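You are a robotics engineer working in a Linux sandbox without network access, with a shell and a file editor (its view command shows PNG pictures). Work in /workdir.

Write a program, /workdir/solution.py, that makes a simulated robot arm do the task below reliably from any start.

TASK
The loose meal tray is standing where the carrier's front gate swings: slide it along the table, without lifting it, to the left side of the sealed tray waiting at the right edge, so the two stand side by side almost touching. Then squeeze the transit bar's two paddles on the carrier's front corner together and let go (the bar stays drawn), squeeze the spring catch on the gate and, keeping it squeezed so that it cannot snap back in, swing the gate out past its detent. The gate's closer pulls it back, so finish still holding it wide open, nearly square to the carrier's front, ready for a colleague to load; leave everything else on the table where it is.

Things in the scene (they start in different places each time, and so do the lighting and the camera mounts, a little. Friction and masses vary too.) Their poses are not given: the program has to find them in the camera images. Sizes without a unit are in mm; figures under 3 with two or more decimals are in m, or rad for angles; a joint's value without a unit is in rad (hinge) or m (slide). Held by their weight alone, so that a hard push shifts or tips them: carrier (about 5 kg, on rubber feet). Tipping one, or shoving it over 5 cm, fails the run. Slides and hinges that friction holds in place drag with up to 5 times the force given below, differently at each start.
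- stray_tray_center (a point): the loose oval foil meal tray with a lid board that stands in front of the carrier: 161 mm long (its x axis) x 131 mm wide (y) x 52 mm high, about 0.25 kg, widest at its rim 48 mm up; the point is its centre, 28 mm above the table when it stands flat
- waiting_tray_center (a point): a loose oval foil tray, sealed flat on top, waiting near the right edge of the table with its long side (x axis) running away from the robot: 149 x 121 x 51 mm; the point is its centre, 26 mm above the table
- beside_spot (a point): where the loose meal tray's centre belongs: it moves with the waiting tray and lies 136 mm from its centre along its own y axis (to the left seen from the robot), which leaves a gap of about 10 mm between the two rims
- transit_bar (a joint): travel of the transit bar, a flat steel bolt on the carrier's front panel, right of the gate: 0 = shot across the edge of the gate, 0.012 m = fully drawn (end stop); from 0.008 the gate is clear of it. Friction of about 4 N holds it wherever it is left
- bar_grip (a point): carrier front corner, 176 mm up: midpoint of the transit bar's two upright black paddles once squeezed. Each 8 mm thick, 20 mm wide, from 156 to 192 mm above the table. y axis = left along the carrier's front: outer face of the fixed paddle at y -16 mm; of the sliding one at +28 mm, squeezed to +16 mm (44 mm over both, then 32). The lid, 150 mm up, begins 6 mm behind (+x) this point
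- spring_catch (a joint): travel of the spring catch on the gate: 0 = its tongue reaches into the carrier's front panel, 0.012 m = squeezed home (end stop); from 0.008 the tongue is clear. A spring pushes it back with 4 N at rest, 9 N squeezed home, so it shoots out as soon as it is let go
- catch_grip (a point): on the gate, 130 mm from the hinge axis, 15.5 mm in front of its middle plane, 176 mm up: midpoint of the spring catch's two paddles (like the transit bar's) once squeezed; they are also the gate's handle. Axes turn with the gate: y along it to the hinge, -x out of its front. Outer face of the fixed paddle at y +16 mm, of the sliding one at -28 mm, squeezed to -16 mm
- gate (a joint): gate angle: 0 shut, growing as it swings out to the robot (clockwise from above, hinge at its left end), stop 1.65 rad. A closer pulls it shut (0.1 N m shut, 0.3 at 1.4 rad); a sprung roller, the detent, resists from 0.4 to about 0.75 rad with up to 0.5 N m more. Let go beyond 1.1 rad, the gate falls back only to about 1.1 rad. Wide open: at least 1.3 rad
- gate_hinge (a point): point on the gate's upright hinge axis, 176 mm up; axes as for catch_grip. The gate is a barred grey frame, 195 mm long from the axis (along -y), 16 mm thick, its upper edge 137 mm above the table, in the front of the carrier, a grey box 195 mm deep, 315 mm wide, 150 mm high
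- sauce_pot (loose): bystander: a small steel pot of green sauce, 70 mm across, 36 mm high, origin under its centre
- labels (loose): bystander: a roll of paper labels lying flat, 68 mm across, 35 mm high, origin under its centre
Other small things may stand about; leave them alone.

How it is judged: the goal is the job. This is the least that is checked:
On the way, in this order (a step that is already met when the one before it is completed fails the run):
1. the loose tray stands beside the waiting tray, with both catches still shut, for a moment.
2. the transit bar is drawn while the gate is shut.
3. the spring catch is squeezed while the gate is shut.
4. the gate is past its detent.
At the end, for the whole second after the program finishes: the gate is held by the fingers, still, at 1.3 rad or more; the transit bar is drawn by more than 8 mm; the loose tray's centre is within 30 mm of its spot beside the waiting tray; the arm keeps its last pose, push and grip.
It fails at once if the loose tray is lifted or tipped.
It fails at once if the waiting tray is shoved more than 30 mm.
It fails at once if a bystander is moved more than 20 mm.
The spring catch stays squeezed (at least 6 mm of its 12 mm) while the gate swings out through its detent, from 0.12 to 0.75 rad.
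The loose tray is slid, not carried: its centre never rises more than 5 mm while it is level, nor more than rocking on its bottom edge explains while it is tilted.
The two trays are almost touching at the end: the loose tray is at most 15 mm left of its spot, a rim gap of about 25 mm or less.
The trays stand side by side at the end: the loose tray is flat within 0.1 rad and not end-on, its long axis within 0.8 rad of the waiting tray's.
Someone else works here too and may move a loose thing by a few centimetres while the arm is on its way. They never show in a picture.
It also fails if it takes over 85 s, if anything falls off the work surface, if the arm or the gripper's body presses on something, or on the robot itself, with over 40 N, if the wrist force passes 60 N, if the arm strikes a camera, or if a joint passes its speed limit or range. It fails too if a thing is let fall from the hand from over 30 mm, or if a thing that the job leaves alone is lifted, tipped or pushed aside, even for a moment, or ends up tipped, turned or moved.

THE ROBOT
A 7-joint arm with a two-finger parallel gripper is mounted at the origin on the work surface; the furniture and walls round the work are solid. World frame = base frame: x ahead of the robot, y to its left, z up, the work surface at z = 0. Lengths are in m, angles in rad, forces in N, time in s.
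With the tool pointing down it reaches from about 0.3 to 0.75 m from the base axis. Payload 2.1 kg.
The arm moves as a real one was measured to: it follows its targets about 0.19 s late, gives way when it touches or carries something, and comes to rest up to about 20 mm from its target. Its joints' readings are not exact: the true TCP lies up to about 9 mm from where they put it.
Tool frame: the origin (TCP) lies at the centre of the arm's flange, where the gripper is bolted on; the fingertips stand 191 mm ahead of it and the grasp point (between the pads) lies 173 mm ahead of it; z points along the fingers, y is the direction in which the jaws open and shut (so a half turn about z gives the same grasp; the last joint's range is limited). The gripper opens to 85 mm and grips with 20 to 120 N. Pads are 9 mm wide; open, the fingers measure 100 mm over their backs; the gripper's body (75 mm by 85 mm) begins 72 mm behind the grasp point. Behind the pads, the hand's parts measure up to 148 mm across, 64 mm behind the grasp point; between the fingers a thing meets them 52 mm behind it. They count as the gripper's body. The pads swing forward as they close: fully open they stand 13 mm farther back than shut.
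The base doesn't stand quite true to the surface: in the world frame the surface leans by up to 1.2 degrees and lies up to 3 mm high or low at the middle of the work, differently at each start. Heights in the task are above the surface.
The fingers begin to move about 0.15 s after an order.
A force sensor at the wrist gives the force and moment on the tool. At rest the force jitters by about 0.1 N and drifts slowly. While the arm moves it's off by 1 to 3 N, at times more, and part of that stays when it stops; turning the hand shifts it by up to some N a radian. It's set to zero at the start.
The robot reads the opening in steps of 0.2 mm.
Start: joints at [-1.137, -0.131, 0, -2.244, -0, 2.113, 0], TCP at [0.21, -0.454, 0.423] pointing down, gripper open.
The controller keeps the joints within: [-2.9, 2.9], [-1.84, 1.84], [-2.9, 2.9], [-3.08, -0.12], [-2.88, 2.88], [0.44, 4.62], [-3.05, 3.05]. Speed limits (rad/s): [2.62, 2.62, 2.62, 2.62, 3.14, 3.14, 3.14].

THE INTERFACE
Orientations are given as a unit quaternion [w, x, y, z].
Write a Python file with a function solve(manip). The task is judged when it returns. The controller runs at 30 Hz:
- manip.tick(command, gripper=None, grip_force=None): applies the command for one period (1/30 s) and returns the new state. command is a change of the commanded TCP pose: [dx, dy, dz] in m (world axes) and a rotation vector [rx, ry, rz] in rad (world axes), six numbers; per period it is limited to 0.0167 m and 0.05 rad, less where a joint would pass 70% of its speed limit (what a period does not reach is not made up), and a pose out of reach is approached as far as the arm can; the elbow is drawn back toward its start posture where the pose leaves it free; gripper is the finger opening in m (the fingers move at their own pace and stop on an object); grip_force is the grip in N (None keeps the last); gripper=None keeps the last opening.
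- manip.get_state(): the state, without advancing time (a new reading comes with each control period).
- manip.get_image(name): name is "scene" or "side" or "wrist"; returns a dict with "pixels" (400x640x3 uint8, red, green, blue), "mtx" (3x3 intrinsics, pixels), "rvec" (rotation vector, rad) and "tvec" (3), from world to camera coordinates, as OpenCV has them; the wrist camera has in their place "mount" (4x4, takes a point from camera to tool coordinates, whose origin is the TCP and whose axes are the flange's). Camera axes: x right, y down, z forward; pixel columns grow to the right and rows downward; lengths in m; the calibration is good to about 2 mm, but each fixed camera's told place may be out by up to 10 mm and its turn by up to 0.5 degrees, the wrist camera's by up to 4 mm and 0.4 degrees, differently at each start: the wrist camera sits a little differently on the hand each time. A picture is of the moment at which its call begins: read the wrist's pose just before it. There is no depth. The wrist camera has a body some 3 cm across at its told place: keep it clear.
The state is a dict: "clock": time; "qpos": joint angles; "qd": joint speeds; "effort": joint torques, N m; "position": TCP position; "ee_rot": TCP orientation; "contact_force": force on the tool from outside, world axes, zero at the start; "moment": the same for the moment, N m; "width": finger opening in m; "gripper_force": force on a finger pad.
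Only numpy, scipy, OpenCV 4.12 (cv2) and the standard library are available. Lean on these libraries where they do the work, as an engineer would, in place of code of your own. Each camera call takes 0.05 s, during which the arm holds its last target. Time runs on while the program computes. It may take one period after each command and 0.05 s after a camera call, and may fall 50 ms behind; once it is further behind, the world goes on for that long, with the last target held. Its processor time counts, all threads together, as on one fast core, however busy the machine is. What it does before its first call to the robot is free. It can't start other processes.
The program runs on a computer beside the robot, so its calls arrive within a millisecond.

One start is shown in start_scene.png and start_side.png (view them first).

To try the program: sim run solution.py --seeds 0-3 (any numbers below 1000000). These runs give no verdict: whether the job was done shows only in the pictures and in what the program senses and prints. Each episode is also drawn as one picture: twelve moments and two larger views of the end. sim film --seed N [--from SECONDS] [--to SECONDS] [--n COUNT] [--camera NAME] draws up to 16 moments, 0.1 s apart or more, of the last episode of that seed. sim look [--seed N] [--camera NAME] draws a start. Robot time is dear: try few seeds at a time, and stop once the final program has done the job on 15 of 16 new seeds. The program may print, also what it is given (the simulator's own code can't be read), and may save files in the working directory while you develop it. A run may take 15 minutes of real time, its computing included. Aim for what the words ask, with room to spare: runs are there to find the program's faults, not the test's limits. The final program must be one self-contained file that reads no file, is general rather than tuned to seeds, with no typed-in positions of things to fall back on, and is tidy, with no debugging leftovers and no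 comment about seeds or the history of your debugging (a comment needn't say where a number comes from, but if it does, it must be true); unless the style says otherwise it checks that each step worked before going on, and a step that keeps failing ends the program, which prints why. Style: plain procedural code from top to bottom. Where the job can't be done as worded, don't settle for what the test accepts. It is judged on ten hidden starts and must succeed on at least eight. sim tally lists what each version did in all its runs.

View /workdir/start_scene.png

View /workdir/start_side.png

```bash
cd /workdir; ls -la; sim --help; sim run --help; sim look --help; sim film --help; nproc; python3 -c "import cv2,scipy,numpy;print(cv2.__version__,scipy.__version__,numpy.__version__)"; python3 -c "import matplotlib"
```

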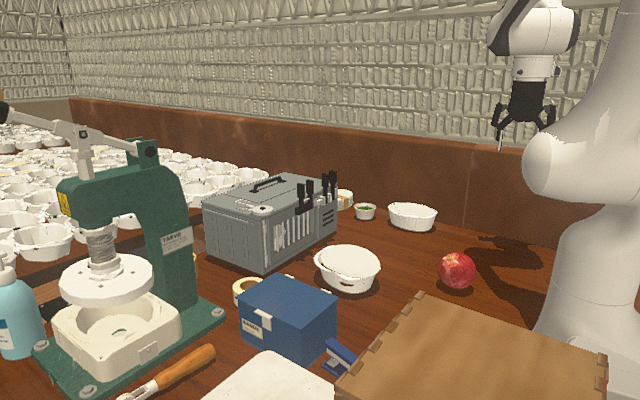

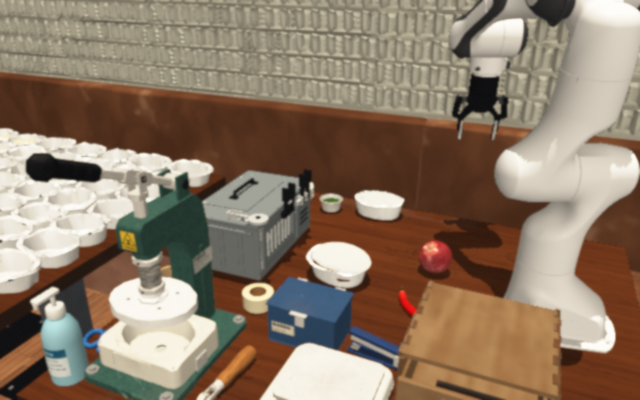

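```text
total 796
drwxr-xr-x  3 agent agent   4096 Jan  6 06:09 .
drwxr-xr-x 23 root  root    4096 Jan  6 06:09 ..
drwxr-xr-x  2 agent agent   4096 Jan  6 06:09 pics
-rw-r--r--  1 agent agent 480269 Jan  1  1970 start_scene.png
-rw-r--r--  1 agent agent 317695 Jan  1  1970 start_side.png
usage: sim [-h] {run,look,film,tally} ...

positional arguments:
  {run,look,film,tally}

options:
  -h, --help            show this help message and exit
usage: sim run [-h] [--seeds SEEDS] [--film] program

positional arguments:
  program

options:
  -h, --help     show this help message and exit
  --seeds SEEDS
  --film
usage: sim look [-h] [--seed SEED] [--camera CAMERA]

options:
  -h, --help       show this help message and exit
  --seed SEED
  --camera CAMERA
usage: sim film [-h] [--seed SEED] [--from START] [--to STOP] [--n N]
                [--camera CAMERA]

options:
  -h, --help       show this help message and exit
  --seed SEED
  --from START
  --to STOP
  --n N
  --camera CAMERA
4
4.12.0 1.16.1 2.3.5
Traceback (most recent call last):
  File "<string>", line 1, in <module>
    import matplotlib
ModuleNotFoundError: No module named 'matplotlib'
```

```bash
cd /workdir; python3 -c "
import cv2,numpy as np
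I=[cv2.imread(f'pics/look_{i}.png') for i in range(1,6)]
print([i.shape for i in I])
cv2.imwrite('d/a.png',np.vstack([np.hstack(I[:2]),np.hstack(I[2:4])]))"; ls pics
```

View /workdir/d/a.png

View /workdir/pics/look_5.png

```text
[(400, 640, 3), (400, 640, 3), (400, 640, 3), (400, 640, 3), (400, 640, 3)]
look_1.png
look_2.png
look_3.png
look_4.png
look_5.png
```

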